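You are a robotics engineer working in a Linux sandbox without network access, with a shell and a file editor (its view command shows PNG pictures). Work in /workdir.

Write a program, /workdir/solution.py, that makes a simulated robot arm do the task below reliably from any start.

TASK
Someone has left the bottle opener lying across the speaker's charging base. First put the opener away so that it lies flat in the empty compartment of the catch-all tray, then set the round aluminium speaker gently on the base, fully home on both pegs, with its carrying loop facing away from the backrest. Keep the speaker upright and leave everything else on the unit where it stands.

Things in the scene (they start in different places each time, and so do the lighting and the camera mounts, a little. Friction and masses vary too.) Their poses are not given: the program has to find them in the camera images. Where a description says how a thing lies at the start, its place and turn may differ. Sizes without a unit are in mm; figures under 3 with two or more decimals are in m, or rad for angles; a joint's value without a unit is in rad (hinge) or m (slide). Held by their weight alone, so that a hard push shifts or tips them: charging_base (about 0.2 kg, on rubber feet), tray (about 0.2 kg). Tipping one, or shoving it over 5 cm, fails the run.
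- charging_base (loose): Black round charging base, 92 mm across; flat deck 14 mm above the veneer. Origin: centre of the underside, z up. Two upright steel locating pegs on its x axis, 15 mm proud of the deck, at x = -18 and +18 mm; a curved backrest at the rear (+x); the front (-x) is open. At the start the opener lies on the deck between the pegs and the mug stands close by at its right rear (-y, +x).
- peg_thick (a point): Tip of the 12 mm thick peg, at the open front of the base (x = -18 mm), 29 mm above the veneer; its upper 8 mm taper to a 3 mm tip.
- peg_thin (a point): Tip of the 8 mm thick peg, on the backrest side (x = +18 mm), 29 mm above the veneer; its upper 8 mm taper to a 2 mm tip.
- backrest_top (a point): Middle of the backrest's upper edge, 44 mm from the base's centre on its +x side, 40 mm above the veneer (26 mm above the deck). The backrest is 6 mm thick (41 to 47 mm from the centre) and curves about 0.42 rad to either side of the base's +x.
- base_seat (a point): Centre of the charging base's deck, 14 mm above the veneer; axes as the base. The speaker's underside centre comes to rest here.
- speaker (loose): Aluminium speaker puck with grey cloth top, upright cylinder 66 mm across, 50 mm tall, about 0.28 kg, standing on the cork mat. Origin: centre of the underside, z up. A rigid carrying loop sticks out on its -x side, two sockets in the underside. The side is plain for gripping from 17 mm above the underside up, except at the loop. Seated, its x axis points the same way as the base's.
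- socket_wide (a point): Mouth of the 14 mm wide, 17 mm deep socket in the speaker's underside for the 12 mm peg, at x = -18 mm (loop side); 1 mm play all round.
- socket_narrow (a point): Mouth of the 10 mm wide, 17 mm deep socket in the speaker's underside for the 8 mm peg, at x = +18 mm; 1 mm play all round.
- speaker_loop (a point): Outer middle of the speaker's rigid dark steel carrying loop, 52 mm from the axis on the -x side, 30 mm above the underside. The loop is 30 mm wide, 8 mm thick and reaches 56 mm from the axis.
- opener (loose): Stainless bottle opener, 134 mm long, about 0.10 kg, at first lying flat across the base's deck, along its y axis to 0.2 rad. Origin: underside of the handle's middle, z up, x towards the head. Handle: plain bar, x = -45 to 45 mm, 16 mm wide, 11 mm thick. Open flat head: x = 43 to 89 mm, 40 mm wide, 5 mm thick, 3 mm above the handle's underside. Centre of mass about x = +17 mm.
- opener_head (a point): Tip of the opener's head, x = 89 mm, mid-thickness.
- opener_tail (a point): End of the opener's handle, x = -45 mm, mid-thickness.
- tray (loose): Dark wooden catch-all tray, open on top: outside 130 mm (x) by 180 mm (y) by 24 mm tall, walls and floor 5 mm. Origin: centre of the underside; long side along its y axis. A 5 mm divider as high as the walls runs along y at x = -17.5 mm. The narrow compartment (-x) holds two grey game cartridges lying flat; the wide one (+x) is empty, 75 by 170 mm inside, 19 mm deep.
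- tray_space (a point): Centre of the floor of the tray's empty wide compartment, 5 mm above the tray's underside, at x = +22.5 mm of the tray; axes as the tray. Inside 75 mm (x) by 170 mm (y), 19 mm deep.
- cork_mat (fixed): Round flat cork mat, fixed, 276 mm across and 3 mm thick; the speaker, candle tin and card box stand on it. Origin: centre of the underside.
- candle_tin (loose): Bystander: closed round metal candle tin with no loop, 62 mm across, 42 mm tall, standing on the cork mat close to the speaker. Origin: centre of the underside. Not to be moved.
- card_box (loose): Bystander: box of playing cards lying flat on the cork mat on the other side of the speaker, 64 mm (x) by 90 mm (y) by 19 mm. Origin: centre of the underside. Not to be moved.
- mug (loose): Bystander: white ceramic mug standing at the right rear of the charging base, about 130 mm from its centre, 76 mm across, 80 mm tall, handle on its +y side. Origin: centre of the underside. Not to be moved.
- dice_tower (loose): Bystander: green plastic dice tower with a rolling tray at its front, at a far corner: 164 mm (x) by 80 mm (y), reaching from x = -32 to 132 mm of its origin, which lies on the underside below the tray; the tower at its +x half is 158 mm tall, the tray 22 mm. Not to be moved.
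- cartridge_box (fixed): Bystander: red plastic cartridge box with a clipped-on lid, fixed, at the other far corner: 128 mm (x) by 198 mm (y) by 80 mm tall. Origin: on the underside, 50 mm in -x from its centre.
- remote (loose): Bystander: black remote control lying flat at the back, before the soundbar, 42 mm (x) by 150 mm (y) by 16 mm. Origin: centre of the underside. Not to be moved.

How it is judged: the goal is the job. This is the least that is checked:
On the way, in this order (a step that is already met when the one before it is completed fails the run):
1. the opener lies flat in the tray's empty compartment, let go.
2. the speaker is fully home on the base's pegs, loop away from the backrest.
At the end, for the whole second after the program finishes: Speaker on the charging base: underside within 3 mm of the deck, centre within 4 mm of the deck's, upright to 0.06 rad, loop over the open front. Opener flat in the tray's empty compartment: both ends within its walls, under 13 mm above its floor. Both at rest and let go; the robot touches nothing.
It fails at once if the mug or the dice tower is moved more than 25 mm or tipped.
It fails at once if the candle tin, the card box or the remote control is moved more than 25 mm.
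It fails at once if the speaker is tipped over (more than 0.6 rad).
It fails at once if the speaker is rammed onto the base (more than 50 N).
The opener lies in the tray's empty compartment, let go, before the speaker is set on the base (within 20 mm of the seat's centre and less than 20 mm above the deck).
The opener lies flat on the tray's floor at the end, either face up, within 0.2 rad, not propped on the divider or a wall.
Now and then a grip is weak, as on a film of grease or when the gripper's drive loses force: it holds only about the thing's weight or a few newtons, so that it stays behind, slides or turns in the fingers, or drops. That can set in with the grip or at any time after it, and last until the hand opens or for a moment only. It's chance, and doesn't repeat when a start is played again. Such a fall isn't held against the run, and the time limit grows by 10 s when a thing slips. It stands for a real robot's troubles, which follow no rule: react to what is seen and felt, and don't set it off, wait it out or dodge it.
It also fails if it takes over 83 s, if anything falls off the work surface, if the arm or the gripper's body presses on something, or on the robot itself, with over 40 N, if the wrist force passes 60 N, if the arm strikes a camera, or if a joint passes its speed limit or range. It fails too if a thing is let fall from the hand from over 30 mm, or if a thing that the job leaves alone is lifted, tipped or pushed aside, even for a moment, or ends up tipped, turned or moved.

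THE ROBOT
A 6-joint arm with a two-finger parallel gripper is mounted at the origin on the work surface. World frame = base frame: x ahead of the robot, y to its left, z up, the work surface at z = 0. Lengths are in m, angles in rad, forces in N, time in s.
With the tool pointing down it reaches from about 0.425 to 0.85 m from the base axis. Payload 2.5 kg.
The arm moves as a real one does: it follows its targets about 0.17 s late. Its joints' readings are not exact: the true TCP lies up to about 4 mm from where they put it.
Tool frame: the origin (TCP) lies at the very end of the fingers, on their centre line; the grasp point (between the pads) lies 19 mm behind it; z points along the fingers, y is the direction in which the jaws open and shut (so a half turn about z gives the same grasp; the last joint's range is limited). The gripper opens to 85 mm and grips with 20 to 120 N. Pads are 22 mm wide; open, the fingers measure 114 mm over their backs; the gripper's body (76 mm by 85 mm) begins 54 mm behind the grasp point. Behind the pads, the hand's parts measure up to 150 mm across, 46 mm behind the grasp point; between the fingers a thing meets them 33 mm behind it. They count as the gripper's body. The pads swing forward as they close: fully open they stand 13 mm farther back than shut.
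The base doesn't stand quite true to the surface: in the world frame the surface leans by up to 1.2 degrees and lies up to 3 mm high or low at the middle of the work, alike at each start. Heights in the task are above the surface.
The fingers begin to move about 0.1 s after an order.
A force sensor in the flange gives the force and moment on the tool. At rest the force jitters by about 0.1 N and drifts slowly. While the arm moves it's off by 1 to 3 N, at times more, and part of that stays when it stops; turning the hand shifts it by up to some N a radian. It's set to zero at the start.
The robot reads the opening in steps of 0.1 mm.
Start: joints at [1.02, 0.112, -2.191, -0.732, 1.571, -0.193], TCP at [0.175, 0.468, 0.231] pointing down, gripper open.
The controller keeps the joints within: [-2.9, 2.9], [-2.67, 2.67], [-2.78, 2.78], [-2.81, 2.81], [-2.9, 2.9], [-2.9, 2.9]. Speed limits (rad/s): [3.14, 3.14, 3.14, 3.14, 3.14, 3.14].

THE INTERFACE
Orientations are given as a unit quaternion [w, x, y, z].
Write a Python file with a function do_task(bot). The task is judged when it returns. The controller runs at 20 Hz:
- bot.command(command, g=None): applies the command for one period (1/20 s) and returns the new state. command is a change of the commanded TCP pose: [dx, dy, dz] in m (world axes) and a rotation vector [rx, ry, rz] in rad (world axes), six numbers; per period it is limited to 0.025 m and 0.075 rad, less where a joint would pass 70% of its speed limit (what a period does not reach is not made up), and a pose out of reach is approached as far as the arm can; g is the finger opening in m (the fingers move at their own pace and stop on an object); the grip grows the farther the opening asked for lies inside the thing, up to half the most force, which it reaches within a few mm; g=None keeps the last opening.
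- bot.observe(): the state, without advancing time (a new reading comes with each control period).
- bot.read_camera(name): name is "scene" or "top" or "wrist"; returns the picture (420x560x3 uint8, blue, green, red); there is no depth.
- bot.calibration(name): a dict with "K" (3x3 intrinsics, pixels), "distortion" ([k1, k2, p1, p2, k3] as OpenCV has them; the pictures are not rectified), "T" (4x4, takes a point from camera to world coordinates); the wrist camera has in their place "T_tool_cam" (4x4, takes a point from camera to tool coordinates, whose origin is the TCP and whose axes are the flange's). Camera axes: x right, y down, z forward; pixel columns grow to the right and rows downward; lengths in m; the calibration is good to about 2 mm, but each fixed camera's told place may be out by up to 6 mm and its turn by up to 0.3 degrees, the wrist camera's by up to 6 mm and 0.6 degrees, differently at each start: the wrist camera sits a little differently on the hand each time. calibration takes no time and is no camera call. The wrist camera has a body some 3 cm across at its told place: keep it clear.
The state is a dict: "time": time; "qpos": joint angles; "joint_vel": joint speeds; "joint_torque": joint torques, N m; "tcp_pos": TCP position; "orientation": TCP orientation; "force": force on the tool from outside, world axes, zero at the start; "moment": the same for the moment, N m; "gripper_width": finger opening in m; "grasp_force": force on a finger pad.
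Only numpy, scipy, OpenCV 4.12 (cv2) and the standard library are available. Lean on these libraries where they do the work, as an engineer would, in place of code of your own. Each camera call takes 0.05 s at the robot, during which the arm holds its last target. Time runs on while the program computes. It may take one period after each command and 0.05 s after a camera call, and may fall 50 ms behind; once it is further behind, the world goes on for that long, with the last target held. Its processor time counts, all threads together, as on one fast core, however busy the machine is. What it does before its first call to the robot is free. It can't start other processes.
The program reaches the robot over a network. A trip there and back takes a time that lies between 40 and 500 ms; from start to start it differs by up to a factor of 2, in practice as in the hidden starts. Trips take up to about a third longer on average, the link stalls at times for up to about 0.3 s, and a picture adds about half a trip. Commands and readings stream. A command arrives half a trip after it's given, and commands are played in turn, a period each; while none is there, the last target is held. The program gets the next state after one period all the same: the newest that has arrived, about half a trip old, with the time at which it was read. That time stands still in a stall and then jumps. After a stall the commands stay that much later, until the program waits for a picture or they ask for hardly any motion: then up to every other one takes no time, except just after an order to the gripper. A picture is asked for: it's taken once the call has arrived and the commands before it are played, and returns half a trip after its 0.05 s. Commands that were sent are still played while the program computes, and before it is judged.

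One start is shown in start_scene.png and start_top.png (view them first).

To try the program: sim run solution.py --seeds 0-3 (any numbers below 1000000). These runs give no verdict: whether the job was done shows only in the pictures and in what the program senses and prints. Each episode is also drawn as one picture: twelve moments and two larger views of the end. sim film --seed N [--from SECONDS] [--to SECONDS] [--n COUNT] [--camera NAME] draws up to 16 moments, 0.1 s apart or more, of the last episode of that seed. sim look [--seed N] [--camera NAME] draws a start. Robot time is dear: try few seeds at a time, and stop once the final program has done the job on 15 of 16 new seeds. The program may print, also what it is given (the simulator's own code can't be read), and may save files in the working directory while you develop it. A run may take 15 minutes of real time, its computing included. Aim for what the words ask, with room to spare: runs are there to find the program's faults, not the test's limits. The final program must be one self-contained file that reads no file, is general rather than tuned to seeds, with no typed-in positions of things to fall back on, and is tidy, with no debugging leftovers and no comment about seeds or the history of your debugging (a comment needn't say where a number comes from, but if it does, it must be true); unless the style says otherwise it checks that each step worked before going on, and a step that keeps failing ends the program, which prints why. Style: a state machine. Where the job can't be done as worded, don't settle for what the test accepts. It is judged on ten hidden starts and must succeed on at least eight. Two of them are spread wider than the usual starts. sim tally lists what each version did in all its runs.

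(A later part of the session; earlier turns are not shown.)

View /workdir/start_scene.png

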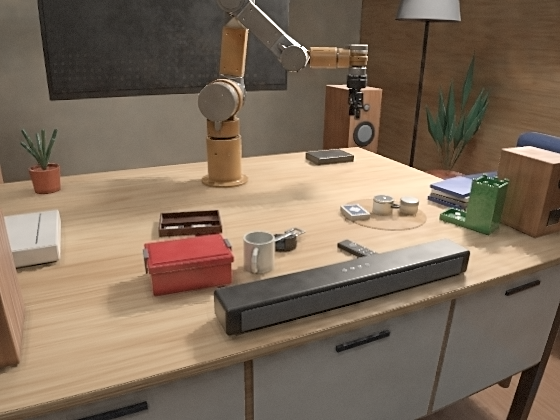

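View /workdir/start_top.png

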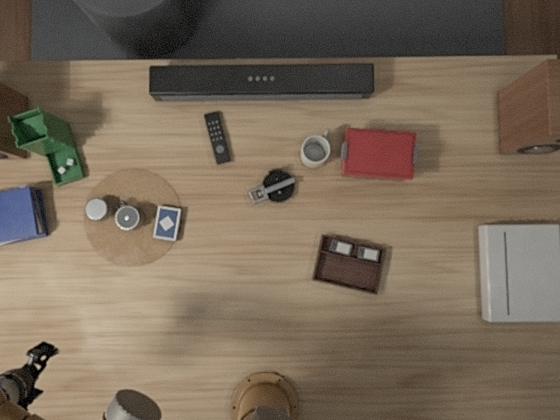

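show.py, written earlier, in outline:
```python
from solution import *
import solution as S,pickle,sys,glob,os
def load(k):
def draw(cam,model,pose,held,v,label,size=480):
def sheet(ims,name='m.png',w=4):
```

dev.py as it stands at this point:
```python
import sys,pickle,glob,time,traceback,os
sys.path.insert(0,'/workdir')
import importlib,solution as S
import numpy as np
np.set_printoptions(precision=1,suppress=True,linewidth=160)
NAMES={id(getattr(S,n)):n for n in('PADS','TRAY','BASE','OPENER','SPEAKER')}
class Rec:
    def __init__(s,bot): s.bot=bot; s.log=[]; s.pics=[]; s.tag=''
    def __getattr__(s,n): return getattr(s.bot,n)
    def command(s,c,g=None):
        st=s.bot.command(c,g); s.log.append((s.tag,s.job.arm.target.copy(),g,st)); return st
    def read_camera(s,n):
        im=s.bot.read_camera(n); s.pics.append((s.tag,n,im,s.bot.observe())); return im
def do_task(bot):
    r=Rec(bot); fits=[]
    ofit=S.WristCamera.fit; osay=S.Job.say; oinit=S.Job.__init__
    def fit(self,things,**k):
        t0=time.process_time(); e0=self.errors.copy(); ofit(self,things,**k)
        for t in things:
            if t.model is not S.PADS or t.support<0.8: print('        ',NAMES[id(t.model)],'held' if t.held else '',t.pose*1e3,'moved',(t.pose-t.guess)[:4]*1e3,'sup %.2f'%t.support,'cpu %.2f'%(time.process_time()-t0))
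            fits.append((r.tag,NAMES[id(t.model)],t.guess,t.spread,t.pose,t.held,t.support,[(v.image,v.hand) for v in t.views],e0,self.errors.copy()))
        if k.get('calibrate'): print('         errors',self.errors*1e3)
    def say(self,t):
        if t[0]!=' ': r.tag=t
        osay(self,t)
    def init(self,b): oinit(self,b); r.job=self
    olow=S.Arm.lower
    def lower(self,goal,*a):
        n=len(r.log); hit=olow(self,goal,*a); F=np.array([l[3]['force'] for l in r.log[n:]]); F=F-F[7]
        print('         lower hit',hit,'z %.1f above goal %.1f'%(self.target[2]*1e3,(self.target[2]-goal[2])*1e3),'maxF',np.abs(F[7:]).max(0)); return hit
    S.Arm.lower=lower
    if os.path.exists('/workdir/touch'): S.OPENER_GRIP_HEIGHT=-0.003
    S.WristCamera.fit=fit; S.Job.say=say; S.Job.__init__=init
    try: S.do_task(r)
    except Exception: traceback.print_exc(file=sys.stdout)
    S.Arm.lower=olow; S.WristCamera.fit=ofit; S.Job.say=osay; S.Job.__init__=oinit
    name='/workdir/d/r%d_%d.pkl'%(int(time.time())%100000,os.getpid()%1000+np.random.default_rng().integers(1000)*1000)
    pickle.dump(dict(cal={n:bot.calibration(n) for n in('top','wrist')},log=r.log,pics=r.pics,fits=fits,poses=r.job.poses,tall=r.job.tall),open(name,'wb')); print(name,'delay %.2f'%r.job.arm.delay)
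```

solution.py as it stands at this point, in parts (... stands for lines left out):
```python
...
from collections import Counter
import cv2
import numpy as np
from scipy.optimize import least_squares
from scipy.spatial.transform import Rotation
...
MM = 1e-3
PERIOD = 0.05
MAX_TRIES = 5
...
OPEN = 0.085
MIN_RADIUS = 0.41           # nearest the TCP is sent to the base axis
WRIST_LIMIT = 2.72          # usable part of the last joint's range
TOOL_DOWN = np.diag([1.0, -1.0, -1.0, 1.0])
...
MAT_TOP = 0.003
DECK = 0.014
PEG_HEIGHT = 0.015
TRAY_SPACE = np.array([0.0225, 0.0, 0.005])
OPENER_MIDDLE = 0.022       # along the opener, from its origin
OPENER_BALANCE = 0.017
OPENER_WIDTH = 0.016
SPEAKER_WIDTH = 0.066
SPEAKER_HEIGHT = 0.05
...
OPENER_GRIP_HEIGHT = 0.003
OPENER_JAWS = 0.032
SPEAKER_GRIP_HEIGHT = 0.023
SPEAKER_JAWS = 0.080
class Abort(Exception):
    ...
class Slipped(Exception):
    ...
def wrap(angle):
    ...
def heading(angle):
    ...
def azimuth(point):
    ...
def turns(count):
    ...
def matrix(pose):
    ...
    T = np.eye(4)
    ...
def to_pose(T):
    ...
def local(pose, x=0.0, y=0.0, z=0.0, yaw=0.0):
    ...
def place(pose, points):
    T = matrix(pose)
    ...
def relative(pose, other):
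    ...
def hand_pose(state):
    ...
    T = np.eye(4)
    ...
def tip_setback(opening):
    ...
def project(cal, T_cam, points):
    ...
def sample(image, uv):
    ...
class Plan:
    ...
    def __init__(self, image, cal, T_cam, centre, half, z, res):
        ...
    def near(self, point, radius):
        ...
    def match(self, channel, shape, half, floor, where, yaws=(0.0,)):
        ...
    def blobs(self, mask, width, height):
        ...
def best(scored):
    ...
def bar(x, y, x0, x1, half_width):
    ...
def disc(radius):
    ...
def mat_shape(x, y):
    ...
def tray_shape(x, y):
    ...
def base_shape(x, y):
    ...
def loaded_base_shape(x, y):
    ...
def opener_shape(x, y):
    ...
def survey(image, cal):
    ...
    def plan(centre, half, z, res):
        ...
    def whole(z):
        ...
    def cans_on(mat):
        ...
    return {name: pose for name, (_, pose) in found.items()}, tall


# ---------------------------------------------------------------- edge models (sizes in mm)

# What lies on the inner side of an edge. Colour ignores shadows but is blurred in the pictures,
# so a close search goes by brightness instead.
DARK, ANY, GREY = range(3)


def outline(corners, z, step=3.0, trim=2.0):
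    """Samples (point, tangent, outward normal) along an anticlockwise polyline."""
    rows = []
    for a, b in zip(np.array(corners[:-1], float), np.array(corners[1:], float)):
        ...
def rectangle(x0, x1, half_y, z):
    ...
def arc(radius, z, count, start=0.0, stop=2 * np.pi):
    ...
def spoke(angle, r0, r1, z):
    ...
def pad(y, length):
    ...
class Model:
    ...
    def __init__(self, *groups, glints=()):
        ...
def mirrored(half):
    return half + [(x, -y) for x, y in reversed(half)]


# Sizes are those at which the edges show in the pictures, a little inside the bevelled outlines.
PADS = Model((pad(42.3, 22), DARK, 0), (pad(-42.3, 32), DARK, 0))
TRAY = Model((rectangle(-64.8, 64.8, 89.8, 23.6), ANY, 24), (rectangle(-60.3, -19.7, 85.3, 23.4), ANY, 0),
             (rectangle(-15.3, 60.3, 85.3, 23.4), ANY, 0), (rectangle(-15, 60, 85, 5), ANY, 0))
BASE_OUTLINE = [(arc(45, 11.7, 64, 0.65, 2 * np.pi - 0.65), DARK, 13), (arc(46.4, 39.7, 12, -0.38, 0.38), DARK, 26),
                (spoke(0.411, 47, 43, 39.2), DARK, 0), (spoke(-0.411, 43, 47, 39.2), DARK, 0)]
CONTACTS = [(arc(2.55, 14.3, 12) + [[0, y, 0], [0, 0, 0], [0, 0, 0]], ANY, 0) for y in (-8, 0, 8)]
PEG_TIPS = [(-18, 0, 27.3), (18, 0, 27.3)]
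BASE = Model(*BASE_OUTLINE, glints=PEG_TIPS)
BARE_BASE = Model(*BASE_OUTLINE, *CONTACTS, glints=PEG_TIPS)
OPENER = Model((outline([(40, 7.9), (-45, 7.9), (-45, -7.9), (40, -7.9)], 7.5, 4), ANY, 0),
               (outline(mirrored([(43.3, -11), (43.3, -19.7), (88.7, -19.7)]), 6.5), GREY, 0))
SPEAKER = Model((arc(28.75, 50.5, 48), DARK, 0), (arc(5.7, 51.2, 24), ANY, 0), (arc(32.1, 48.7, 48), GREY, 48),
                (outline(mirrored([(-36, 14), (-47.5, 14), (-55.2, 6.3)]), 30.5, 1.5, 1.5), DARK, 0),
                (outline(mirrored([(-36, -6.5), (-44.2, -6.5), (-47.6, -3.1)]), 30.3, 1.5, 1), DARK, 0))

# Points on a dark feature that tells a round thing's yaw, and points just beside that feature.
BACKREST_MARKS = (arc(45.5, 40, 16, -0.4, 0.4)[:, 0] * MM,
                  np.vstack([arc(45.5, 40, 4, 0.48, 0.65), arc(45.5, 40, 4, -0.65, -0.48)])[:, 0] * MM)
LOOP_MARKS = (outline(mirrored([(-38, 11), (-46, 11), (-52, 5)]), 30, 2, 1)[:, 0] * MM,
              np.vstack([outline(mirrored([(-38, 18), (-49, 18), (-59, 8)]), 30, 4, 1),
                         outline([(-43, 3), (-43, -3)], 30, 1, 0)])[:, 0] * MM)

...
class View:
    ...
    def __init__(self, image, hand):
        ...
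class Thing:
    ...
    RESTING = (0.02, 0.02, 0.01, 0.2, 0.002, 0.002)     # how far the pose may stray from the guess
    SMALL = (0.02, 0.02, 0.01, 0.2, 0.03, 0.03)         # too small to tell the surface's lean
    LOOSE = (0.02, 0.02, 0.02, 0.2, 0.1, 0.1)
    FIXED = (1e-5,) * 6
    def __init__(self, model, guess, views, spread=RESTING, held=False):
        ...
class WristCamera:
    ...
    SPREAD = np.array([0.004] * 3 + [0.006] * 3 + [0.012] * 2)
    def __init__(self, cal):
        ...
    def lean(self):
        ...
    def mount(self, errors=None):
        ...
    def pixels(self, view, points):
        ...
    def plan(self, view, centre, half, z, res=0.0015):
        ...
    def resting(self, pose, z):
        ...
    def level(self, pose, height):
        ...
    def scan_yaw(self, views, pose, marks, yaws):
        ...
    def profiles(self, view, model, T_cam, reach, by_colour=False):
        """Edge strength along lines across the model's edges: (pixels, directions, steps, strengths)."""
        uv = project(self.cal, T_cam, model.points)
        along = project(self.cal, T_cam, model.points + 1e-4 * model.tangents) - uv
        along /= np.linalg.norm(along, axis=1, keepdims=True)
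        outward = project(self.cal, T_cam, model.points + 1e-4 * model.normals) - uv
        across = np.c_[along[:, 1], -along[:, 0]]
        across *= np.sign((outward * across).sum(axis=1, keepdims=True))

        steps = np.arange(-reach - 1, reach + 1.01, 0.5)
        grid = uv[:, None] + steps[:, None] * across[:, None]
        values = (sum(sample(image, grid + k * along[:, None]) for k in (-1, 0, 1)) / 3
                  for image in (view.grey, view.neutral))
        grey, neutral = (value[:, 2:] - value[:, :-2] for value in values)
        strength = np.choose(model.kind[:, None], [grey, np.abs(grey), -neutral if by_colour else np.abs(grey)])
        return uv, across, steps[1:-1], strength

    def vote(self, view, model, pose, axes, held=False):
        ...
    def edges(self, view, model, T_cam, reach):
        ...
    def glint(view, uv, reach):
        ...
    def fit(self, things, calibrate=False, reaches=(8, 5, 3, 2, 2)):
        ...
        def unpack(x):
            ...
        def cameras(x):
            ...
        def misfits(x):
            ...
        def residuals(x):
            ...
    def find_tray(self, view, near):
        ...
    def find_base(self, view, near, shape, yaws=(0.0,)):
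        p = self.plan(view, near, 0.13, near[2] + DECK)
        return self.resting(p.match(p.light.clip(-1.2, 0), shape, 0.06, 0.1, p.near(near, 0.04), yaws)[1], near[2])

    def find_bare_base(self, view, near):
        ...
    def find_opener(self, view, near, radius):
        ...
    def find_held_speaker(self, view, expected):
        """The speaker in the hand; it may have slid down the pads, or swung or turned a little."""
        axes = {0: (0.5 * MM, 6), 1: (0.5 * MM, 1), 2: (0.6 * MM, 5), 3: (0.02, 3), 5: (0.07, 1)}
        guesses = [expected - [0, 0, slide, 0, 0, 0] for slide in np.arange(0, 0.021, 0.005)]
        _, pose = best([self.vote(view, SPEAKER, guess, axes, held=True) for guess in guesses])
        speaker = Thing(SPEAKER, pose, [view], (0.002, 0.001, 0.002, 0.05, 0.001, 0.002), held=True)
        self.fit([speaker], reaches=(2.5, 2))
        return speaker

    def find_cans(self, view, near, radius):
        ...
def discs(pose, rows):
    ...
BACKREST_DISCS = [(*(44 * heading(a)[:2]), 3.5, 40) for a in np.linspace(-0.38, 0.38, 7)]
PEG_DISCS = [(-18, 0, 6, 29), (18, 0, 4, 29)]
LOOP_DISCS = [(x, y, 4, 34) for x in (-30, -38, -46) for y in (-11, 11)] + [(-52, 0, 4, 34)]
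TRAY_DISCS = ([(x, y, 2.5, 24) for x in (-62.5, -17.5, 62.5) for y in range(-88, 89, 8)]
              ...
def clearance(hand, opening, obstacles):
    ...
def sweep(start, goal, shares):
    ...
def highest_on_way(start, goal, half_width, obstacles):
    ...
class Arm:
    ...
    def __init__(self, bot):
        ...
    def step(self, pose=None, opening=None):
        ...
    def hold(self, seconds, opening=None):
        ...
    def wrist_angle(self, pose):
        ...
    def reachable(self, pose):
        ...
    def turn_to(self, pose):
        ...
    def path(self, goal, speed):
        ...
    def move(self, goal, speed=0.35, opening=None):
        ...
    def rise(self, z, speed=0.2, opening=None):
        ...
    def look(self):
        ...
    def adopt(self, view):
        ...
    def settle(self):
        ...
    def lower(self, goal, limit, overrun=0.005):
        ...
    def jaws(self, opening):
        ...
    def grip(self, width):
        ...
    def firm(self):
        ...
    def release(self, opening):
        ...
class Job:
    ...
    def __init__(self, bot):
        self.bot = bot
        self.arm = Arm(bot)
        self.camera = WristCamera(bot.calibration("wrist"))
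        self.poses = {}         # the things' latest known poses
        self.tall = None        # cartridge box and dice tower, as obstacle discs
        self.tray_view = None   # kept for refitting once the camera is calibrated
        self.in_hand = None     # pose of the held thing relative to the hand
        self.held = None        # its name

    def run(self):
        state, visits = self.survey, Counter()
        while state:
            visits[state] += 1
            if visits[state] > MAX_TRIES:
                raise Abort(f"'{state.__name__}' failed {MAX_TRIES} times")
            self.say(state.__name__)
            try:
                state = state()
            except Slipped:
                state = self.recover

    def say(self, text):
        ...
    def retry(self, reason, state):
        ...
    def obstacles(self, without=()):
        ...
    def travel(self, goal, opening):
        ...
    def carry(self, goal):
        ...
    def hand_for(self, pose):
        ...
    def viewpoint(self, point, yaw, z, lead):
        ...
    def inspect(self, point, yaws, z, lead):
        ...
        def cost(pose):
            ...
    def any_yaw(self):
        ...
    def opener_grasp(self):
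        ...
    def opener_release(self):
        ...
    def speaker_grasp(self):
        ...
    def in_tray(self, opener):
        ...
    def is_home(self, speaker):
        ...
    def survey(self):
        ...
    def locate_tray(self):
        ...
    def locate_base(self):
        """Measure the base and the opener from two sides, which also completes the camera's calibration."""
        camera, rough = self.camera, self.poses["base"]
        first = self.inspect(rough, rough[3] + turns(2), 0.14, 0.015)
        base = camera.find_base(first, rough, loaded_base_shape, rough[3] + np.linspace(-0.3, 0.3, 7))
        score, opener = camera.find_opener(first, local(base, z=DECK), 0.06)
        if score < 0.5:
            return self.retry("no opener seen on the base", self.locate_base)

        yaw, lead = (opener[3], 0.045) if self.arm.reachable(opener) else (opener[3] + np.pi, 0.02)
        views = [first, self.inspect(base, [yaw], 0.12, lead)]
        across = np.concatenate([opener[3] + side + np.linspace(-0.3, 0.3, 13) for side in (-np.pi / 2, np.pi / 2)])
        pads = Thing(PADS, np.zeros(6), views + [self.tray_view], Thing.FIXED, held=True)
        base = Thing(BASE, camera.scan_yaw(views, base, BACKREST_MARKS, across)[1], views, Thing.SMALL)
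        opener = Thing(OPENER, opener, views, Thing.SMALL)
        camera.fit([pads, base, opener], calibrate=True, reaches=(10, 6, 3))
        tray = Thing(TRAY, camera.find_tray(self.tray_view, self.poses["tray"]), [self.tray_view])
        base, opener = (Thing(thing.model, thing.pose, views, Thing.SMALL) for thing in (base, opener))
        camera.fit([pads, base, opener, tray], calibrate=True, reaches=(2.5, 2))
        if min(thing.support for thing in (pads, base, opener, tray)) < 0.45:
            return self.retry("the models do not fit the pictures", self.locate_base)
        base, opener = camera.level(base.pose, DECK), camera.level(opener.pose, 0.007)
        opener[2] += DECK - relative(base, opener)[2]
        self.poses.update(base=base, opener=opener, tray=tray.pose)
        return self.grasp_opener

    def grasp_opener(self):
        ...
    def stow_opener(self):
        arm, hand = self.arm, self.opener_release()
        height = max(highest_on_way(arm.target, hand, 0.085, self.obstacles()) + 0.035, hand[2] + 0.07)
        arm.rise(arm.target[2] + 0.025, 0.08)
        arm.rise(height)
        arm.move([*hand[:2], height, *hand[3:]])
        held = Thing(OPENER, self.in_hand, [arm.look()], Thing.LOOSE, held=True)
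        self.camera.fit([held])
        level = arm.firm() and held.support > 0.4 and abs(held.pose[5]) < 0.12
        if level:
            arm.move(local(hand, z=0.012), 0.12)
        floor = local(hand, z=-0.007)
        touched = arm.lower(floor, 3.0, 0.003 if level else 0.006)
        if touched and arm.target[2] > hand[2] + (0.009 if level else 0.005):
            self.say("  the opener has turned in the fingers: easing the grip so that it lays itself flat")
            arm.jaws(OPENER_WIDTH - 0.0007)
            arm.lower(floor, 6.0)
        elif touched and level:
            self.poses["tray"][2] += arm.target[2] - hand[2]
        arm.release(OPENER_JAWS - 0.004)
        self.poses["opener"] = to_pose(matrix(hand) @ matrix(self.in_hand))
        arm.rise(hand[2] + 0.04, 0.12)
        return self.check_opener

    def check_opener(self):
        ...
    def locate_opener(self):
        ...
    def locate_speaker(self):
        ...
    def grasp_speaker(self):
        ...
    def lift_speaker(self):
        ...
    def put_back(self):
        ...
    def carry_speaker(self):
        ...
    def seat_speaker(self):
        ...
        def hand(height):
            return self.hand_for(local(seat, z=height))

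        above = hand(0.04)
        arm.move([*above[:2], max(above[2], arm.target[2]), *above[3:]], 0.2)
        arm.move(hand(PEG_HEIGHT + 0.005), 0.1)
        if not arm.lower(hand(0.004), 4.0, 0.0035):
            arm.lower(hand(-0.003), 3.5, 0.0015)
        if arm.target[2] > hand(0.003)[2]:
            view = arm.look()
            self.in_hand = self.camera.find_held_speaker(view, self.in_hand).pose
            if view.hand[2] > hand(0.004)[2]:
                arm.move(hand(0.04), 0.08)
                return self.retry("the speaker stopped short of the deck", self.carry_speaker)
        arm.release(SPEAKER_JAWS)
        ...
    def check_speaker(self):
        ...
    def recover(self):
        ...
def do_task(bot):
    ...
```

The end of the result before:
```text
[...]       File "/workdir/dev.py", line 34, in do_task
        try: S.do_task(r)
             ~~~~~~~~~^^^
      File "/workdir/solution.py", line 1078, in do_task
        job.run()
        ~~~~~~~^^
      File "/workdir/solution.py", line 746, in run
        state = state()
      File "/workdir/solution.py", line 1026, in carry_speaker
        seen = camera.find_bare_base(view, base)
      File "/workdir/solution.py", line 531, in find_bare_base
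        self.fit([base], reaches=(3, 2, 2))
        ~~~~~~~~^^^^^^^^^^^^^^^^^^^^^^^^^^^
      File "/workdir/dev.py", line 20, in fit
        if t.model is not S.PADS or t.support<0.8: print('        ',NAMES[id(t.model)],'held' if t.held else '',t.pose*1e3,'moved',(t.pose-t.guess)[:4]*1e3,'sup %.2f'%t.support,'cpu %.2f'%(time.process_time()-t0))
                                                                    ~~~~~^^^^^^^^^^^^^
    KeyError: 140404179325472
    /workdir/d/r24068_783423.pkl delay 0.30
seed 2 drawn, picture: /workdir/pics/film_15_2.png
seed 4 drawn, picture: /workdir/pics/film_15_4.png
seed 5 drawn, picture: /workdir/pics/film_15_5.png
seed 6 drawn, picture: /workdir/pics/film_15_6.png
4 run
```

```bash
cd /workdir; sed -i "s/'BASE','OPENER'/'BASE','BARE_BASE','OPENER'/" dev.py; sed -i 's/self.poses\["tray"\]\[2\] += arm.target\[2\] - hand\[2\]/self.poses["tray"][2] += arm.target[2] - hand[2] - 0.002     # one end touches first/' solution.py; wc -l solution.py; grep -c "^\s*def " solution.py; grep "^\s*def " solution.py | sed 's/(.*//' | sort | uniq -d; sim run dev.py --seeds 2,4,7,8 | grep -v -e errors -e TRAY -e "OPENER" | cut -c1-150
```

```text
1081 solution.py
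116
    def __init__
    def plan
seed 2: ran (39.33 s, 1.02 s of it while the program computed)
  peaks (forces smoothed over 0.04 s; joint_speed as a share of its limit): {'wrist_N': 18.12, 'joint_speed': 0.47}
  printed:
      0.0 s  survey
      0.0 s  locate_tray
      2.2 s  locate_base
             BASE  [ 503.7 -295.2    2.5 -208.1  -15.6   34.2] moved [ -0.8   1.3   2.5 -54.8] sup 0.98 cpu 0.19
             BASE  [ 503.6 -295.2    2.3 -210.5  -19.2   37.5] moved [-0.  -0.1 -0.1 -2.4] sup 0.99 cpu 0.18
      7.2 s  grasp_opener
             lower hit False z 19.4 above goal 0.0 maxF [0.7 0.9 0.8]
     11.1 s  stow_opener
             lower hit True z 9.2 above goal 9.9 maxF [ 2.3  1.2 10.3]
     18.3 s  check_opener
     19.5 s  locate_speaker
             SPEAKER  [ 482.3   11.7    3.2 2022.    -6.3    0.2] moved [-0.2 -1.3 -2.8 14.8] sup 0.89 cpu 0.03
     23.3 s  grasp_speaker
             lower hit False z 18.3 above goal 0.0 maxF [1.1 0.6 1.3]
     26.7 s  lift_speaker
             SPEAKER held [    1.2     0.1   -15.2 -3137.9    -0.     -1. ] moved [0.2 0.1 0.6 3.7] sup 0.78 cpu 0.01
     27.6 s  carry_speaker
             SPEAKER held [    1.4     0.1   -14.6 -3132.6    -0.2    -0.2] moved [-0.2 -0.1 -0.   5.3] sup 0.80 cpu 0.02
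             BARE_BASE  [ 504.  -296.3    3.2 -184.1    4.8   16.3] moved [ 0.6  0.6  0.9 -3.6] sup 0.98 cpu 0.02
     30.6 s  seat_speaker
             lower hit False z 35.8 above goal 0.0 maxF [1.5 1.9 2.4]
             lower hit True z 31.8 above goal 3.0 maxF [2.9 3.6 7.3]
     36.9 s  check_speaker
             SPEAKER  [ 505.2 -297.2   17.8 -179.5   -0.    20.7] moved [-0.   0.2  0.7  4.6] sup 0.81 cpu 0.02
     38.0 s  done: the opener is in the tray and the speaker is home
    /workdir/d/r24128_23961.pkl delay 0.32
seed 4: ran (43.11 s, 1.02 s of it while the program computed)
  peaks (forces smoothed over 0.04 s; joint_speed as a share of its limit): {'wrist_N': 11.16, 'joint_speed': 0.41}
  printed:
      0.0 s  survey
      0.0 s  locate_tray
      2.4 s  locate_base
             BASE  [ 507.7 -352.2    3.3 -404.    -9.9   23.8] moved [ -0.3   1.3   3.3 -15.6] sup 0.98 cpu 0.16
             BASE  [ 507.6 -352.2    3.3 -410.   -16.3   27.6] moved [-0.  -0.  -0.  -5.9] sup 0.97 cpu 0.14
      7.4 s  grasp_opener
             lower hit False z 20.0 above goal 0.0 maxF [0.8 1.6 0.8]
     11.3 s  stow_opener
             lower hit True z 8.4 above goal 10.5 maxF [0.8 0.9 5.4]
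     18.4 s  check_opener
     19.6 s  locate_speaker
             SPEAKER  [ 513.3  -19.4    2.4 3085.9  -26.3    6.9] moved [ 0.3  0.1 -0.6 -8.4] sup 0.74 cpu 0.04
     24.1 s  grasp_speaker
             lower hit False z 17.5 above goal -0.0 maxF [1.1 1.5 0.8]
     27.5 s  lift_speaker
             SPEAKER held [   1.6    0.   -14.3 2706.9   -0.1    1.8] moved [0.1 0.  0.2 1.7] sup 0.69 cpu 0.02
     28.4 s  carry_speaker
             SPEAKER held [   1.6   -0.   -14.4 2706.2   -0.2    3.1] moved [-0.  -0.  -0.1 -0.7] sup 0.65 cpu 0.01
             BARE_BASE  [ 507.2 -354.1    3.8 -399.1   -9.     7.7] moved [ 0.3  0.5  0.5 -9.2] sup 1.01 cpu 0.02
     33.1 s  seat_speaker
             lower hit False z 36.2 above goal 0.0 maxF [0.7 2.2 2. ]
             lower hit True z 31.8 above goal 2.6 maxF [2.6 4.2 6.6]
     40.7 s  check_speaker
             SPEAKER  [ 508.3 -354.7   17.6 -398.2    7.3   26.6] moved [-1.   0.4 -0.2  0.9] sup 0.90 cpu 0.01
     41.8 s  done: the opener is in the tray and the speaker is home
    /workdir/d/r24129_411956.pkl delay 0.32
seed 7: ran (37.51 s, 1.11 s of it while the program computed)
  peaks (forces smoothed over 0.04 s; joint_speed as a share of its limit): {'wrist_N': 21.28, 'joint_speed': 0.57}
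  printed:
      0.0 s  survey
      0.0 s  locate_tray
      2.2 s  locate_base
             BASE  [ 435.8 -205.7    3.3 -274.3  -15.2   27.5] moved [  0.3   1.3   3.3 -20. ] sup 0.92 cpu 0.17
             BASE  [ 435.7 -205.7    3.3 -280.5  -22.    30.9] moved [-0.  -0.  -0.1 -6.3] sup 0.91 cpu 0.20
      6.6 s  grasp_opener
             lower hit False z 20.0 above goal 0.0 maxF [0.5 1.6 0.9]
     10.4 s  stow_opener
             lower hit True z 9.2 above goal 9.7 maxF [1.7 1.1 7.6]
     16.8 s  check_opener
     17.9 s  locate_speaker
             SPEAKER  [588.1  40.4   0.7 -39.7   4.   37.3] moved [-1.9  0.4 -2.3  0.3] sup 0.89 cpu 0.06
     22.7 s  grasp_speaker
             lower hit False z 15.8 above goal 0.0 maxF [1.3 0.9 2.2]
     26.0 s  lift_speaker
             SPEAKER held [   0.6    0.1  -15.6 2740.4   -0.1    0.1] moved [ 0.1  0.1  0.2 -4.9] sup 0.61 cpu 0.01
     26.9 s  carry_speaker
             SPEAKER held [   1.     0.1  -14.7 2692.5   -0.3    0. ] moved [-0.1  0.  -0.3 -7.9] sup 0.69 cpu 0.02
             BARE_BASE  [ 435.7 -207.     4.  -267.8  -10.8   11.1] moved [-0.3  0.1  0.8  2.7] sup 1.02 cpu 0.02
     29.1 s  seat_speaker
             lower hit False z 36.8 above goal 0.0 maxF [0.7 1.4 0.9]
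             lower hit True z 32.7 above goal 2.9 maxF [ 4.8  2.5 10.6]
     35.1 s  check_speaker
             SPEAKER  [ 435.7 -207.5   18.4 -267.9   -9.7   25.9] moved [-0.2  0.3 -2.6 -0. ] sup 0.90 cpu 0.02
     36.1 s  done: the opener is in the tray and the speaker is home
    /workdir/d/r24126_636957.pkl delay 0.29
seed 8: ran (44.65 s, 1.07 s of it while the program computed)
  peaks (forces smoothed over 0.04 s; joint_speed as a share of its limit): {'wrist_N': 9.42, 'joint_speed': 0.46}
  printed:
      0.0 s  survey
      0.0 s  locate_tray
      3.6 s  locate_base
             BASE  [454.4 389.3   6.1 305.  -46.  -35.4] moved [  0.4   2.8   6.1 -53.5] sup 0.49 cpu 0.16
             BASE  [454.3 390.    3.7 279.7 -52.9 -33.8] moved [ -0.1   0.7  -2.4 -25.3] sup 0.57 cpu 0.16
      8.4 s  grasp_opener
             lower hit False z 20.5 above goal 0.0 maxF [0.4 1.1 0.8]
     12.5 s  stow_opener
             lower hit True z 11.6 above goal 12.5 maxF [1.8 1.  6.1]
     20.5 s  check_opener
     21.9 s  locate_speaker
             SPEAKER  [ 389.9 -400.9    6.4 5677.9   13.9   26.6] moved [-1.1  1.1 -2.6  5.6] sup 0.88 cpu 0.05
     25.9 s  grasp_speaker
             lower hit False z 21.5 above goal -0.0 maxF [1.2 0.9 1.2]
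     29.7 s  lift_speaker
             SPEAKER held [ -2.8   0.1 -15.7 519.   -0.   69.7] moved [ 0.2  0.1  0.1 -4.6] sup 0.57 cpu 0.02
     30.6 s  carry_speaker
             SPEAKER held [ -2.3   0.1 -14.9 506.1  -0.   69.7] moved [  0.   -0.    0.2 -12.9] sup 0.50 cpu 0.01
             BARE_BASE  [454.  390.9   2.  292.7  -9.2   4.3] moved [  0.2   1.3  -1.6 -17.1] sup 0.91 cpu 0.02
     35.2 s  seat_speaker
             lower hit False z 35.0 above goal 0.0 maxF [1.3 1.3 1.1]
             lower hit True z 29.7 above goal 1.7 maxF [1.9 2.3 5.6]
     42.1 s  check_speaker
             SPEAKER  [455.9 388.7  14.5 303.3 -41.7  11.6] moved [-0.1 -1.3  1.4 10.6] sup 0.92 cpu 0.02
     43.3 s  done: the opener is in the tray and the speaker is home
    /workdir/d/r24133_622959.pkl delay 0.33
seed 2 drawn, picture: /workdir/pics/film_19_2.png
seed 4 drawn, picture: /workdir/pics/film_19_4.png
seed 7 drawn, picture: /workdir/pics/film_19_7.png
seed 8 drawn, picture: /workdir/pics/film_19_8.png
4 run
```

```bash
cd /workdir; python3 show.py d/r24133_622959.pkl; python3 - <<'E'
from show import *
R=load('d/r24133_622959.pkl')
for f in R['fits']:
    if f[0] in('locate_tray','locate_base'): print(f[0],f[1],f[2]*1e3,f[4]*1e3,round(f[6],2),f[9]*1e3)
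cv2.imwrite('m1.png',np.hstack([p[2] for p in R['pics'][1:4]]))
E
```

View /workdir/m.png

View /workdir/m1.png

```text
locate_tray PADS [0. 0. 0. 0. 0. 0.] [-0.  0.  0. -0. -0. -0.] 1.0 [ 1.  -2.2 -1.8  3.1  0.1  3.3  0.   0. ]
locate_tray PADS [0. 0. 0. 0. 0. 0.] [-0.  0.  0. -0. -0. -0.] 1.0 [  0.7  -2.2  -1.6   3.   -2.5   3.5 -10.2   6.5]
locate_tray TRAY [ 622.  -105.     0.  4769.9    0.     0. ] [ 622.  -105.1   -2.4 4765.4  -10.4    6.7] 0.87 [  0.7  -2.2  -1.6   3.   -2.5   3.5 -10.2   6.5]
locate_base PADS [0. 0. 0. 0. 0. 0.] [-0.  0.  0. -0. -0. -0.] 1.0 [ 0.6 -2.3 -1.4  5.  -2.6  4.1 -9.  -6.1]
locate_base BASE [454.  386.5   0.  358.5 -10.2   6.5] [454.4 389.3   6.1 305.  -46.  -35.4] 0.49 [ 0.6 -2.3 -1.4  5.  -2.6  4.1 -9.  -6.1]
locate_base OPENER [ 450.6  397.1   14.2 1779.3  -10.2    6.5] [ 450.4  398.2   11.2 1784.9  -28.1  -14.8] 0.84 [ 0.6 -2.3 -1.4  5.  -2.6  4.1 -9.  -6.1]
locate_base PADS [0. 0. 0. 0. 0. 0.] [-0.  0.  0. -0. -0. -0.] 1.0 [ 0.5 -2.2 -1.3  4.6 -3.5  4.6 -9.1  4.5]
locate_base BASE [454.4 389.3   6.1 305.  -46.  -35.4] [454.3 390.    3.7 279.7 -52.9 -33.8] 0.57 [ 0.5 -2.2 -1.3  4.6 -3.5  4.6 -9.1  4.5]
locate_base OPENER [ 450.4  398.2   11.2 1784.9  -28.1  -14.8] [ 450.4  398.3   11.4 1785.5  -35.8  -11.9] 0.93 [ 0.5 -2.2 -1.3  4.6 -3.5  4.6 -9.1  4.5]
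locate_base TRAY [ 621.  -105.1   -2.4 4765.4   -9.    -6.1] [ 621.7 -104.8    1.4 4766.4   -9.3    4.7] 0.85 [ 0.5 -2.2 -1.3  4.6 -3.5  4.6 -9.1  4.5]
```

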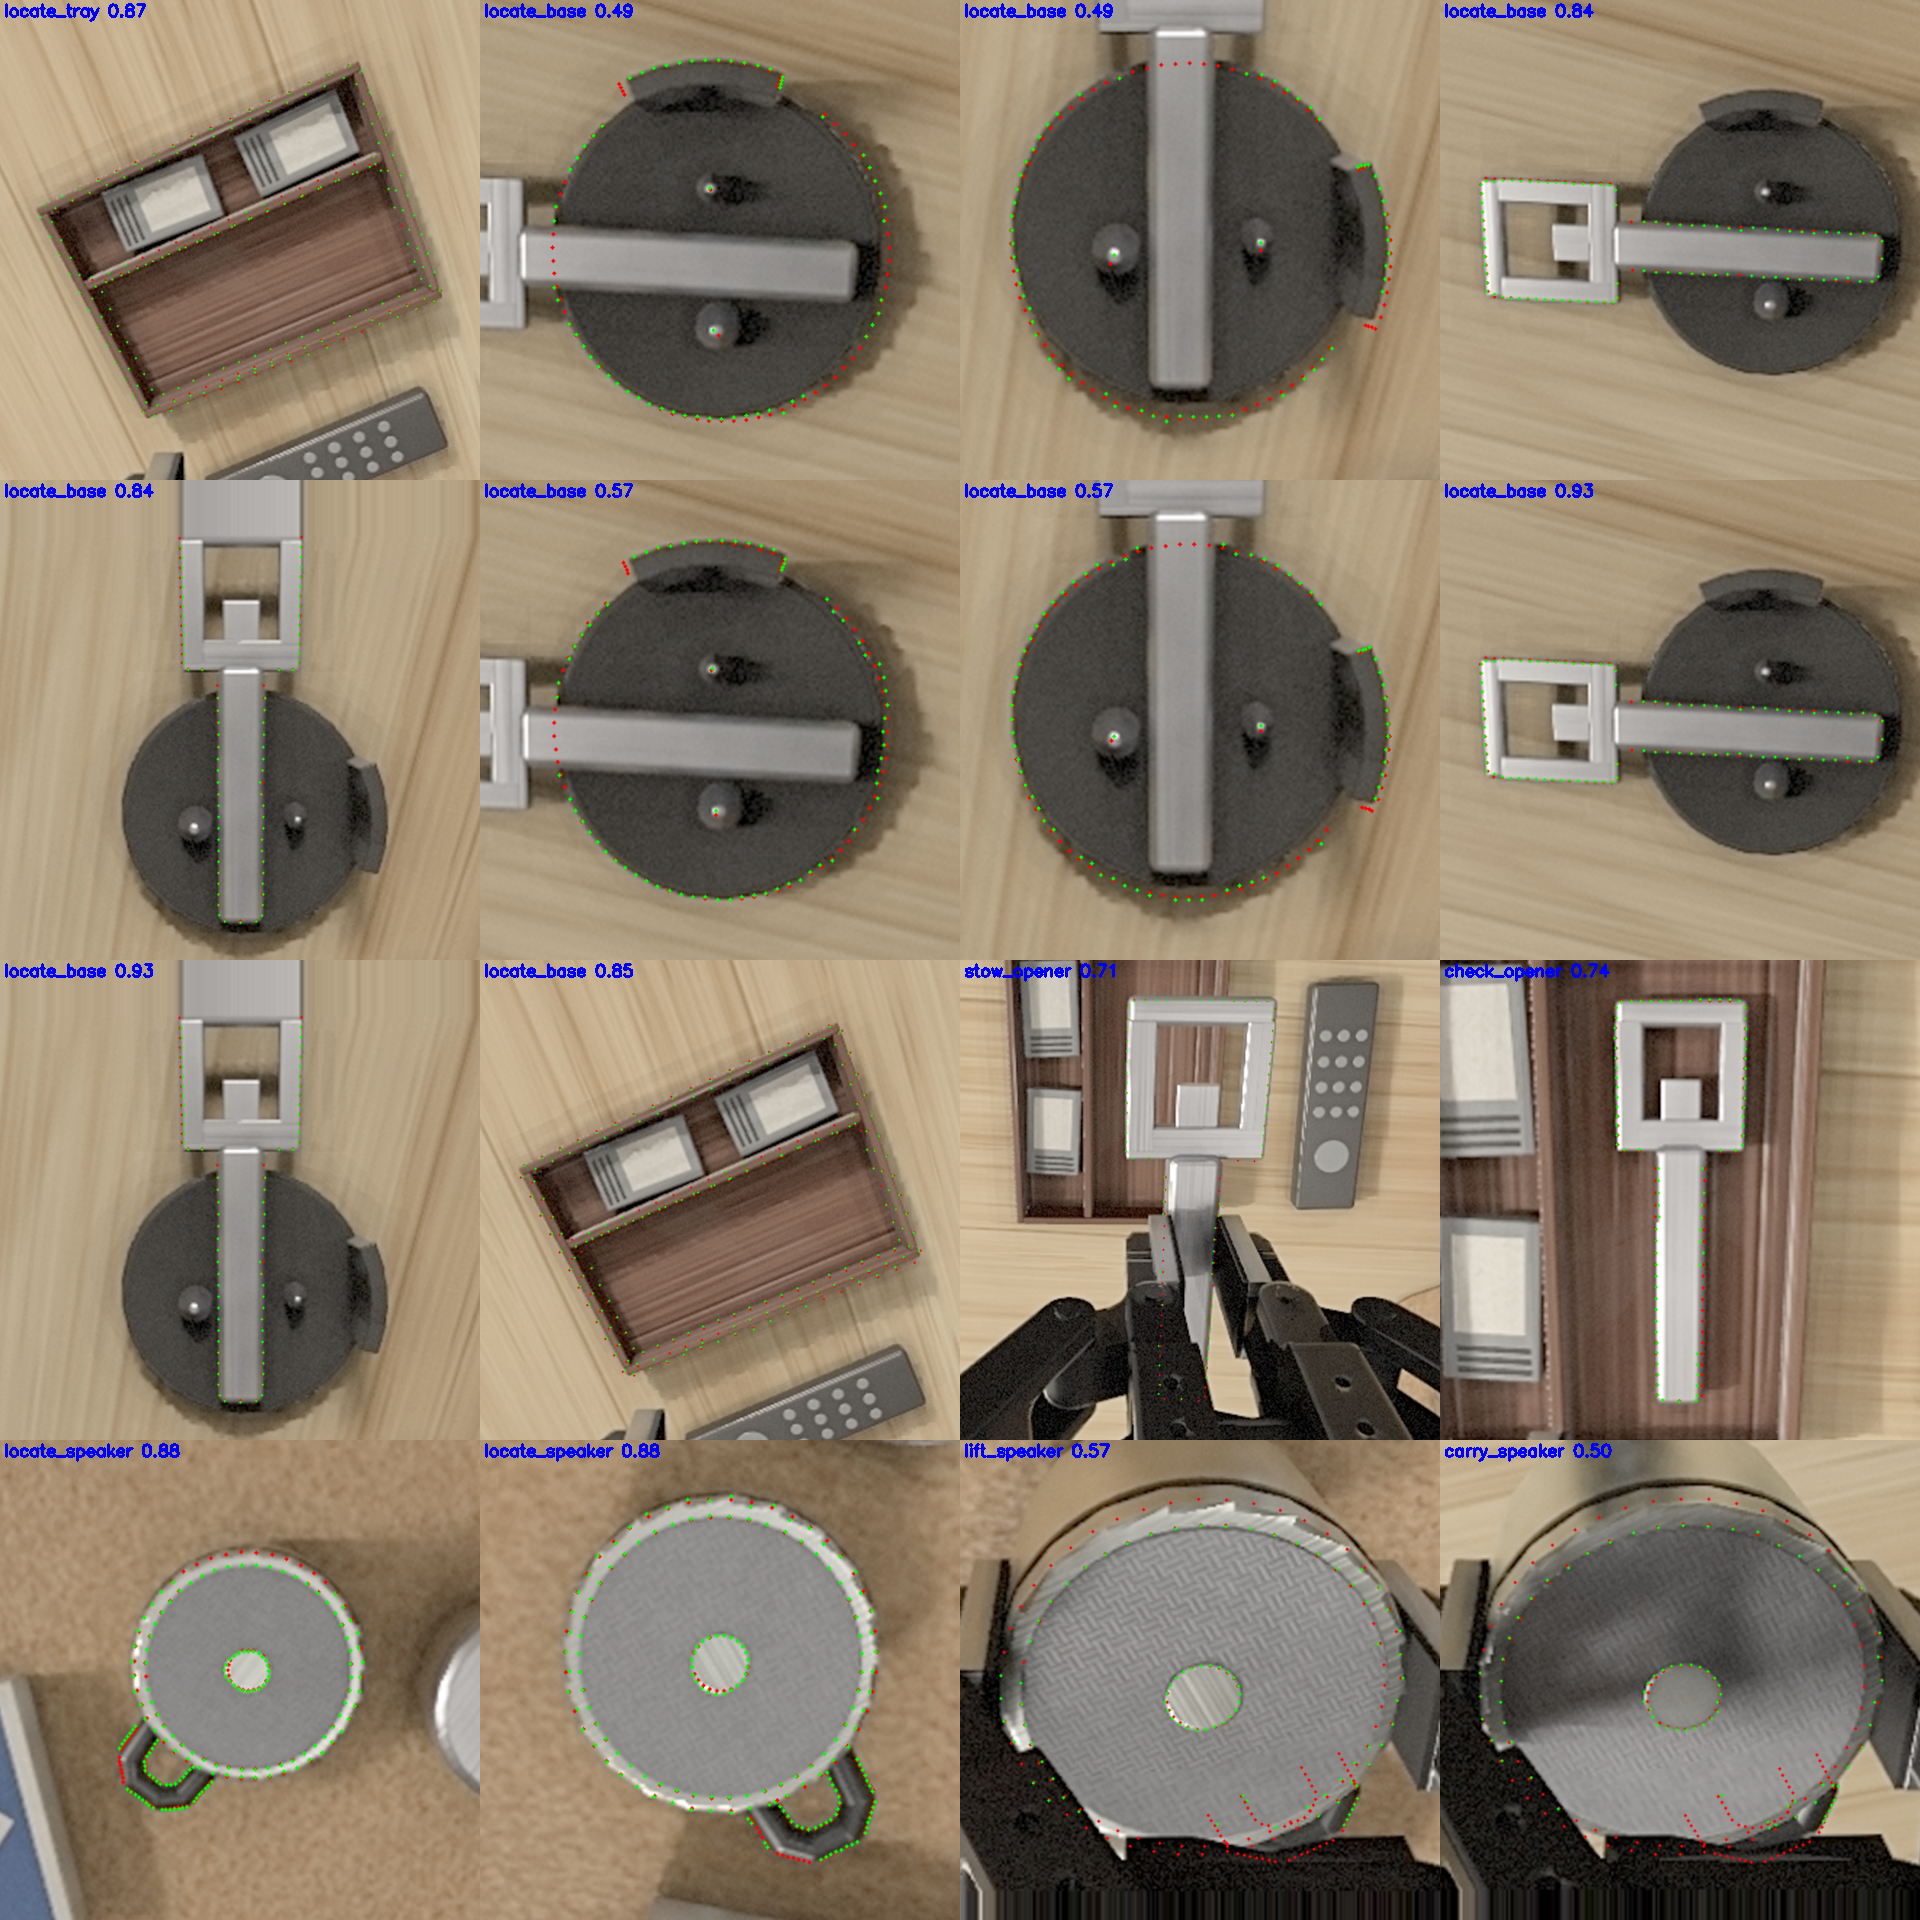

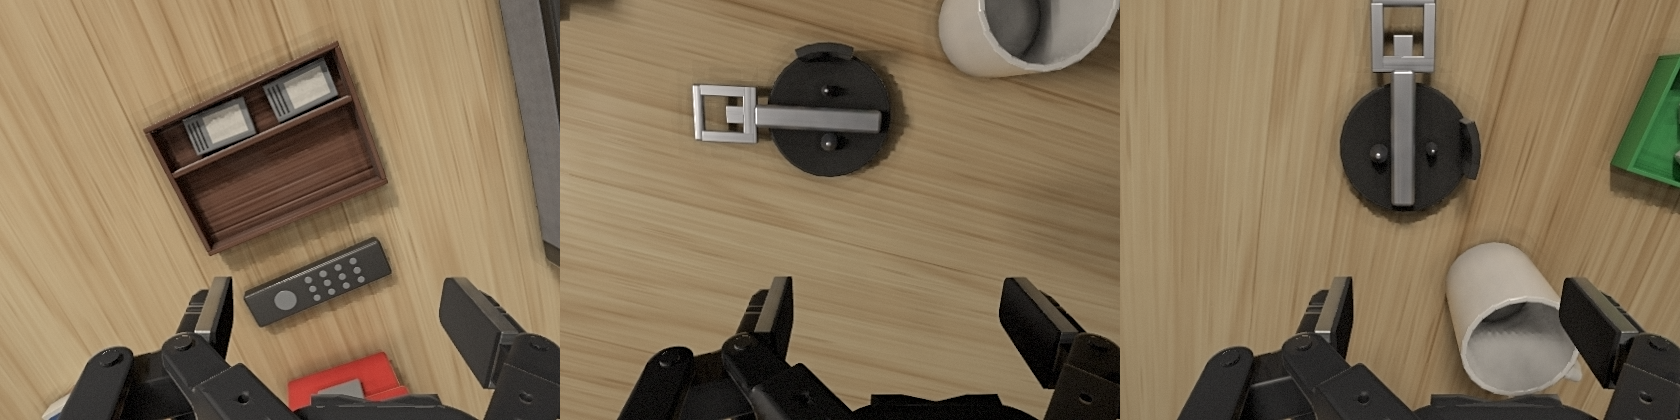

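```bash
cd /workdir; python3 - <<'E'
s=open('solution.py').read()
def rep(a,b):
    global s
    assert s.count(a)==1,(s.count(a),a)
    s=s.replace(a,b)
rep("DARK, ANY, GREY = range(3)","DARK, ANY, GREY, BLACK = range(4)")
rep("2 * np.pi - 0.65), DARK, 13), (arc(46.4, 39.7, 12, -0.38, 0.38), DARK, 26)","2 * np.pi - 0.65), BLACK, 13), (arc(46.4, 39.7, 12, -0.38, 0.38), BLACK, 26)")
rep("39.2), DARK, 0), (spoke(-0.411, 43, 47, 39.2), DARK, 0)","39.2), BLACK, 0), (spoke(-0.411, 43, 47, 39.2), BLACK, 0)")
a=s.index("SPEAKER = Model("); b=s.index("# Points on a dark feature")
s=s[:a]+'''SPEAKER_RINGS = [(arc(28.75, 50.5, 48), DARK, 0), (arc(5.7, 51.2, 24), ANY, 0), (arc(32.1, 48.7, 48), GREY, 48)]
SPEAKER_TOP = Model(*SPEAKER_RINGS)
SPEAKER = Model(*SPEAKER_RINGS,
                (outline(mirrored([(-36, 14), (-47.5, 14), (-55.2, 6.3)]), 30.5, 1.5, 1.5), BLACK, 0),
                (outline(mirrored([(-36, -6.5), (-44.2, -6.5), (-47.6, -3.1)]), 30.3, 1.5, 1), BLACK, 0))

'''+s[b:]
rep('''        values = (sum(sample(image, grid + k * along[:, None]) for k in (-1, 0, 1)) / 3
                  for image in (view.grey, view.neutral))
        grey, neutral = (value[:, 2:] - value[:, :-2] for value in values)
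        strength = np.choose(model.kind[:, None], [grey, np.abs(grey), -neutral if by_colour else np.abs(grey)])
        return uv, across, steps[1:-1], strength
''','''
        def rise(image):
            values = sum(sample(image, grid + k * along[:, None]) for k in (-1, 0, 1)) / 3
            return values[:, 2:] - values[:, :-2]

        grey = rise(view.grey)
        coloured = [-rise(view.neutral), 40 * rise(view.unlike_black)] if by_colour else [np.abs(grey), grey]
        return uv, across, steps[1:-1], np.choose(model.kind[:, None], [grey, np.abs(grey), *coloured])
''')
rep('''        p = self.plan(view, near, 0.13, near[2] + DECK)
        return self.resting(p.match(p.light.clip(-1.2, 0), shape,''','''        p = self.plan(view, near, 0.13, near[2] + DECK)
        return self.resting(p.match((p.light - 2 * p.blue).clip(-2, -0.4), shape,''')
a=s.index("        axes = {0: (0.5 * MM, 6)"); b=s.index("        self.fit([speaker], reaches=(2.5, 2))")
s=s[:a]+'''        model, axes = SPEAKER_TOP, {0: (0.5 * MM, 6), 1: (0.5 * MM, 1), 2: (0.6 * MM, 5)}
        if np.cos(expected[3]) < -0.3:      # the loop is in view, and shows the turn and the swing
            model, axes = SPEAKER, {**axes, 3: (0.02, 3), 5: (0.07, 1)}
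        guesses = [expected - [0, 0, slide, 0, 0, 0] for slide in np.arange(0, 0.021, 0.005)]
        _, pose = best([self.vote(view, model, guess, axes, held=True) for guess in guesses])
        speaker = Thing(model, pose, [view], (0.002, 0.001, 0.002, 0.05, 0.001, 0.002), held=True)
'''+s[b:]
rep('''                return self.retry("the speaker stopped short of the deck", self.carry_speaker)
''','''                again = self.carry_speaker if self.visits[self.seat_speaker] % 2 else self.put_back
                return self.retry("the speaker stopped short of the deck", again)
''')
rep('''        state, visits = self.survey, Counter()
        while state:
            visits[state] += 1
            if visits[state] > MAX_TRIES:''','''        state = self.survey
        while state:
            self.visits[state] += 1
            if self.visits[state] > MAX_TRIES:''')
rep("        self.held = None        # its name\n","        self.held = None        # its name\n        self.visits = Counter()\n")
rep("for thing in (pads, base, opener, tray)) < 0.45:","for thing in (pads, base, opener, tray)) < 0.5:")
open('solution.py','w').write(s)
E
sed -i "s/'OPENER','SPEAKER')/'OPENER','SPEAKER','SPEAKER_TOP')/" dev.py
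cat > t11.py <<'E'
from show import *
for k in sorted(glob.glob('d/r*.pkl'))[2:]:
    R=load(k); F=R['fits']; cam=WristCamera(R['cal']['wrist']); get=lambda n,t:[f for f in F if f[1]==n and f[0]==t]
    V=lambda f:[View(*v) for v in f[7]]; o=survey(R['pics'][0][2],R['cal']['top'])[0]
    tv=V(get('TRAY','locate_tray')[0])[0]
    pads=Thing(PADS,np.zeros(6),[tv],Thing.FIXED,True); cam.fit([pads],True,(20,10,4,2))
    tray=Thing(TRAY,cam.find_tray(tv,o['tray']),[tv]); cam.fit([pads,tray],True,(2.5,2))
    fb,fo=get('BASE','locate_base')[0],get('OPENER','locate_base')[0]; views=V(fb)
    g=cam.find_base(views[0],o['base'],loaded_base_shape,o['base'][3]+np.linspace(-.3,.3,7))
    across=np.concatenate([fo[2][3]+side+np.linspace(-0.3,0.3,13) for side in (-np.pi/2,np.pi/2)])
    c1,g=cam.scan_yaw(views,g,BACKREST_MARKS,across); c2=cam.scan_yaw(views,g,BACKREST_MARKS,across[np.cos(across-g[3])<0])[0]
    pads=Thing(PADS,np.zeros(6),views+[tv],Thing.FIXED,True); b=Thing(BASE,g,views,Thing.SMALL); op=Thing(OPENER,fo[2],views,Thing.SMALL)
    cam.fit([pads,b,op],True,(10,6,3)); tray=Thing(TRAY,cam.find_tray(tv,tray.pose),[tv]); b,op=(Thing(t.model,t.pose,views,Thing.SMALL) for t in(b,op))
    cam.fit([pads,b,op,tray],True,(2.5,2)); print(k,'%.2f %.2f'%(c1,c2),(b.pose-g)[:4]*1e3,'base',b.pose*1e3,'%.2f'%b.support,'op z %.1f'%((op.pose[2]-b.pose[2])*1e3))
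    for f in get('SPEAKER','locate_speaker')[:1]:
        t=Thing(SPEAKER,cam.find_cans(V(f)[0],o['speaker'],.13)[0][1],V(f),Thing.LOOSE); cam.fit([t]); print('      spk',t.pose*1e3,round(t.support,2),'was',f[4]*1e3)
    if '622959' in k:
        exp=np.array([0,0,-.0152,get('SPEAKER','lift_speaker')[0][2][3],0,0])
        for f in [f for f in F if f[1]=='SPEAKER' and f[5]]: t=cam.find_held_speaker(V(f)[0],exp); print(t.pose*1e3,t.support)
E
OMP_NUM_THREADS=1 python3 t11.py
```

```text
d/r23586_19394.pkl 1.02 -0.04 [  0.    0.9   0.2 -28.4] base [544.5 -72.6   0.2 367.6 -27.4  30.4] 0.88 op z 10.9
      spk [ 447.7 -252.     4.7 1618.   -17.9   10.4] 0.96 was [ 447.4 -252.1    4.8 1623.4  -24.1   16.7]
d/r23728_7516.pkl 0.66 0.10 [ -0.6   0.8   0.7 -42.3] base [ 565.9  -24.7    0.7 -308.3  -19.4   33.7] 0.95 op z 11.0
      spk [ 366.  -382.9    7.4 1439.1  -18.3   13. ] 0.91 was [ 366.9 -383.1    7.3 1427.5  -21.8   -7.4]
d/r23738_936517.pkl 0.91 -0.01 [ -0.8   0.5   1.1 -28.1] base [466.2  43.5   1.1  71.9 -30.8  33.8] 0.98 op z 11.9
      spk [ 408.4 -343.     5.9    3.    -7.8   39.9] 0.9 was [ 408.1 -342.5    5.1    4.9    3.    46.3]
d/r23743_195518.pkl 0.82 -0.03 [ -0.9   1.2   2.4 -58.1] base [ 503.6 -295.3    2.4 -211.5  -19.6   37.1] 0.99 op z 11.3
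      spk [ 481.7   11.6    3.6 2027.9  -10.2   11.2] 0.91 was [ 483.    12.     3.5 2014.3    0.8  -17. ]
d/r23754_731519.pkl 0.75 0.00 [ -0.4   1.4   3.1 -22.3] base [ 507.6 -352.1    3.1 -410.7  -15.2   30.7] 0.98 op z 12.8
d/r24067_736421.pkl 0.82 -0.03 [ -0.8   1.3   2.3 -58.9] base [ 503.7 -295.2    2.3 -212.3  -21.7   37.5] 0.99 op z 11.4
      spk [ 482.3   11.6    3.2 2022.4   -7.7    0.6] 0.9 was [ 482.3   11.6    3.2 2022.5   -8.     0.6]
d/r24068_396418.pkl 0.74 -0.00 [ -0.4   1.3   3.1 -23.7] base [ 507.6 -352.2    3.1 -412.2  -17.4   30.6] 0.97 op z 7.5
      spk [ 513.3  -19.6    2.2 3088.1  -28.8    5.3] 0.76 was [ 513.3  -19.5    2.3 3087.2  -28.     6.3]
d/r24068_783423.pkl 0.80 -0.02 [  0.3   0.7   1.8 -20.2] base [ 529.3 -224.3    1.8 -128.7  -19.5   33.3] 0.88 op z 12.8
      spk [ 390.4  394.6    3.3 5282.     1.5   11.3] 0.85 was [ 390.5  394.4    3.3 5282.5   -2.2    7.8]
d/r24068_987422.pkl 0.90 -0.02 [ -1.    1.    2.9 -13. ] base [ 502.5 -325.5    2.9 -224.8  -21.2   33.9] 0.94 op z 12.5
      spk [ 382.6  337.4    2.9 4223.6   -1.1   16.5] 0.87 was [ 382.7  337.3    2.9 4225.1   -2.9   13.4]
d/r24126_636957.pkl 0.99 -0.01 [  0.2   1.3   3.3 -26.2] base [ 435.7 -205.7    3.3 -280.4  -21.8   31.1] 0.91 op z 9.8
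      spk [588.1  40.4   0.6 -39.8   4.1  38. ] 0.88 was [588.1  40.4   0.7 -39.7   4.   37.3]
d/r24128_23961.pkl 0.82 -0.03 [ -0.9   1.3   2.3 -57.1] base [ 503.6 -295.2    2.3 -210.5  -19.1   37.3] 0.99 op z 11.1
      spk [ 482.3   11.7    3.2 2021.9   -6.2    0.1] 0.9 was [ 482.3   11.7    3.2 2022.    -6.3    0.2]
d/r24129_411956.pkl 0.75 -0.00 [ -0.4   1.3   3.3 -21.4] base [ 507.6 -352.2    3.3 -409.9  -16.2   27.6] 0.97 op z 9.6
      spk [ 513.3  -19.4    2.4 3086.1  -26.3    6.7] 0.73 was [ 513.3  -19.4    2.4 3085.9  -26.3    6.9]
d/r24133_622959.pkl 0.85 -0.01 [ -0.9   2.7  -0.4 -81.2] base [453.1 390.7  -0.4 277.3 -33.9  22. ] 0.84 op z 12.0
      spk [ 389.8 -400.9    6.5 5676.9   13.9   27. ] 0.86 was [ 389.9 -400.9    6.4 5677.9   13.9   26.6]
[  1.9   0.3 -14.3 523.5  -0.2   0.8] 0.7045454545454546
[  1.7   0.2 -15.3 523.6  -0.   -0.1] 0.6086956521739131
```

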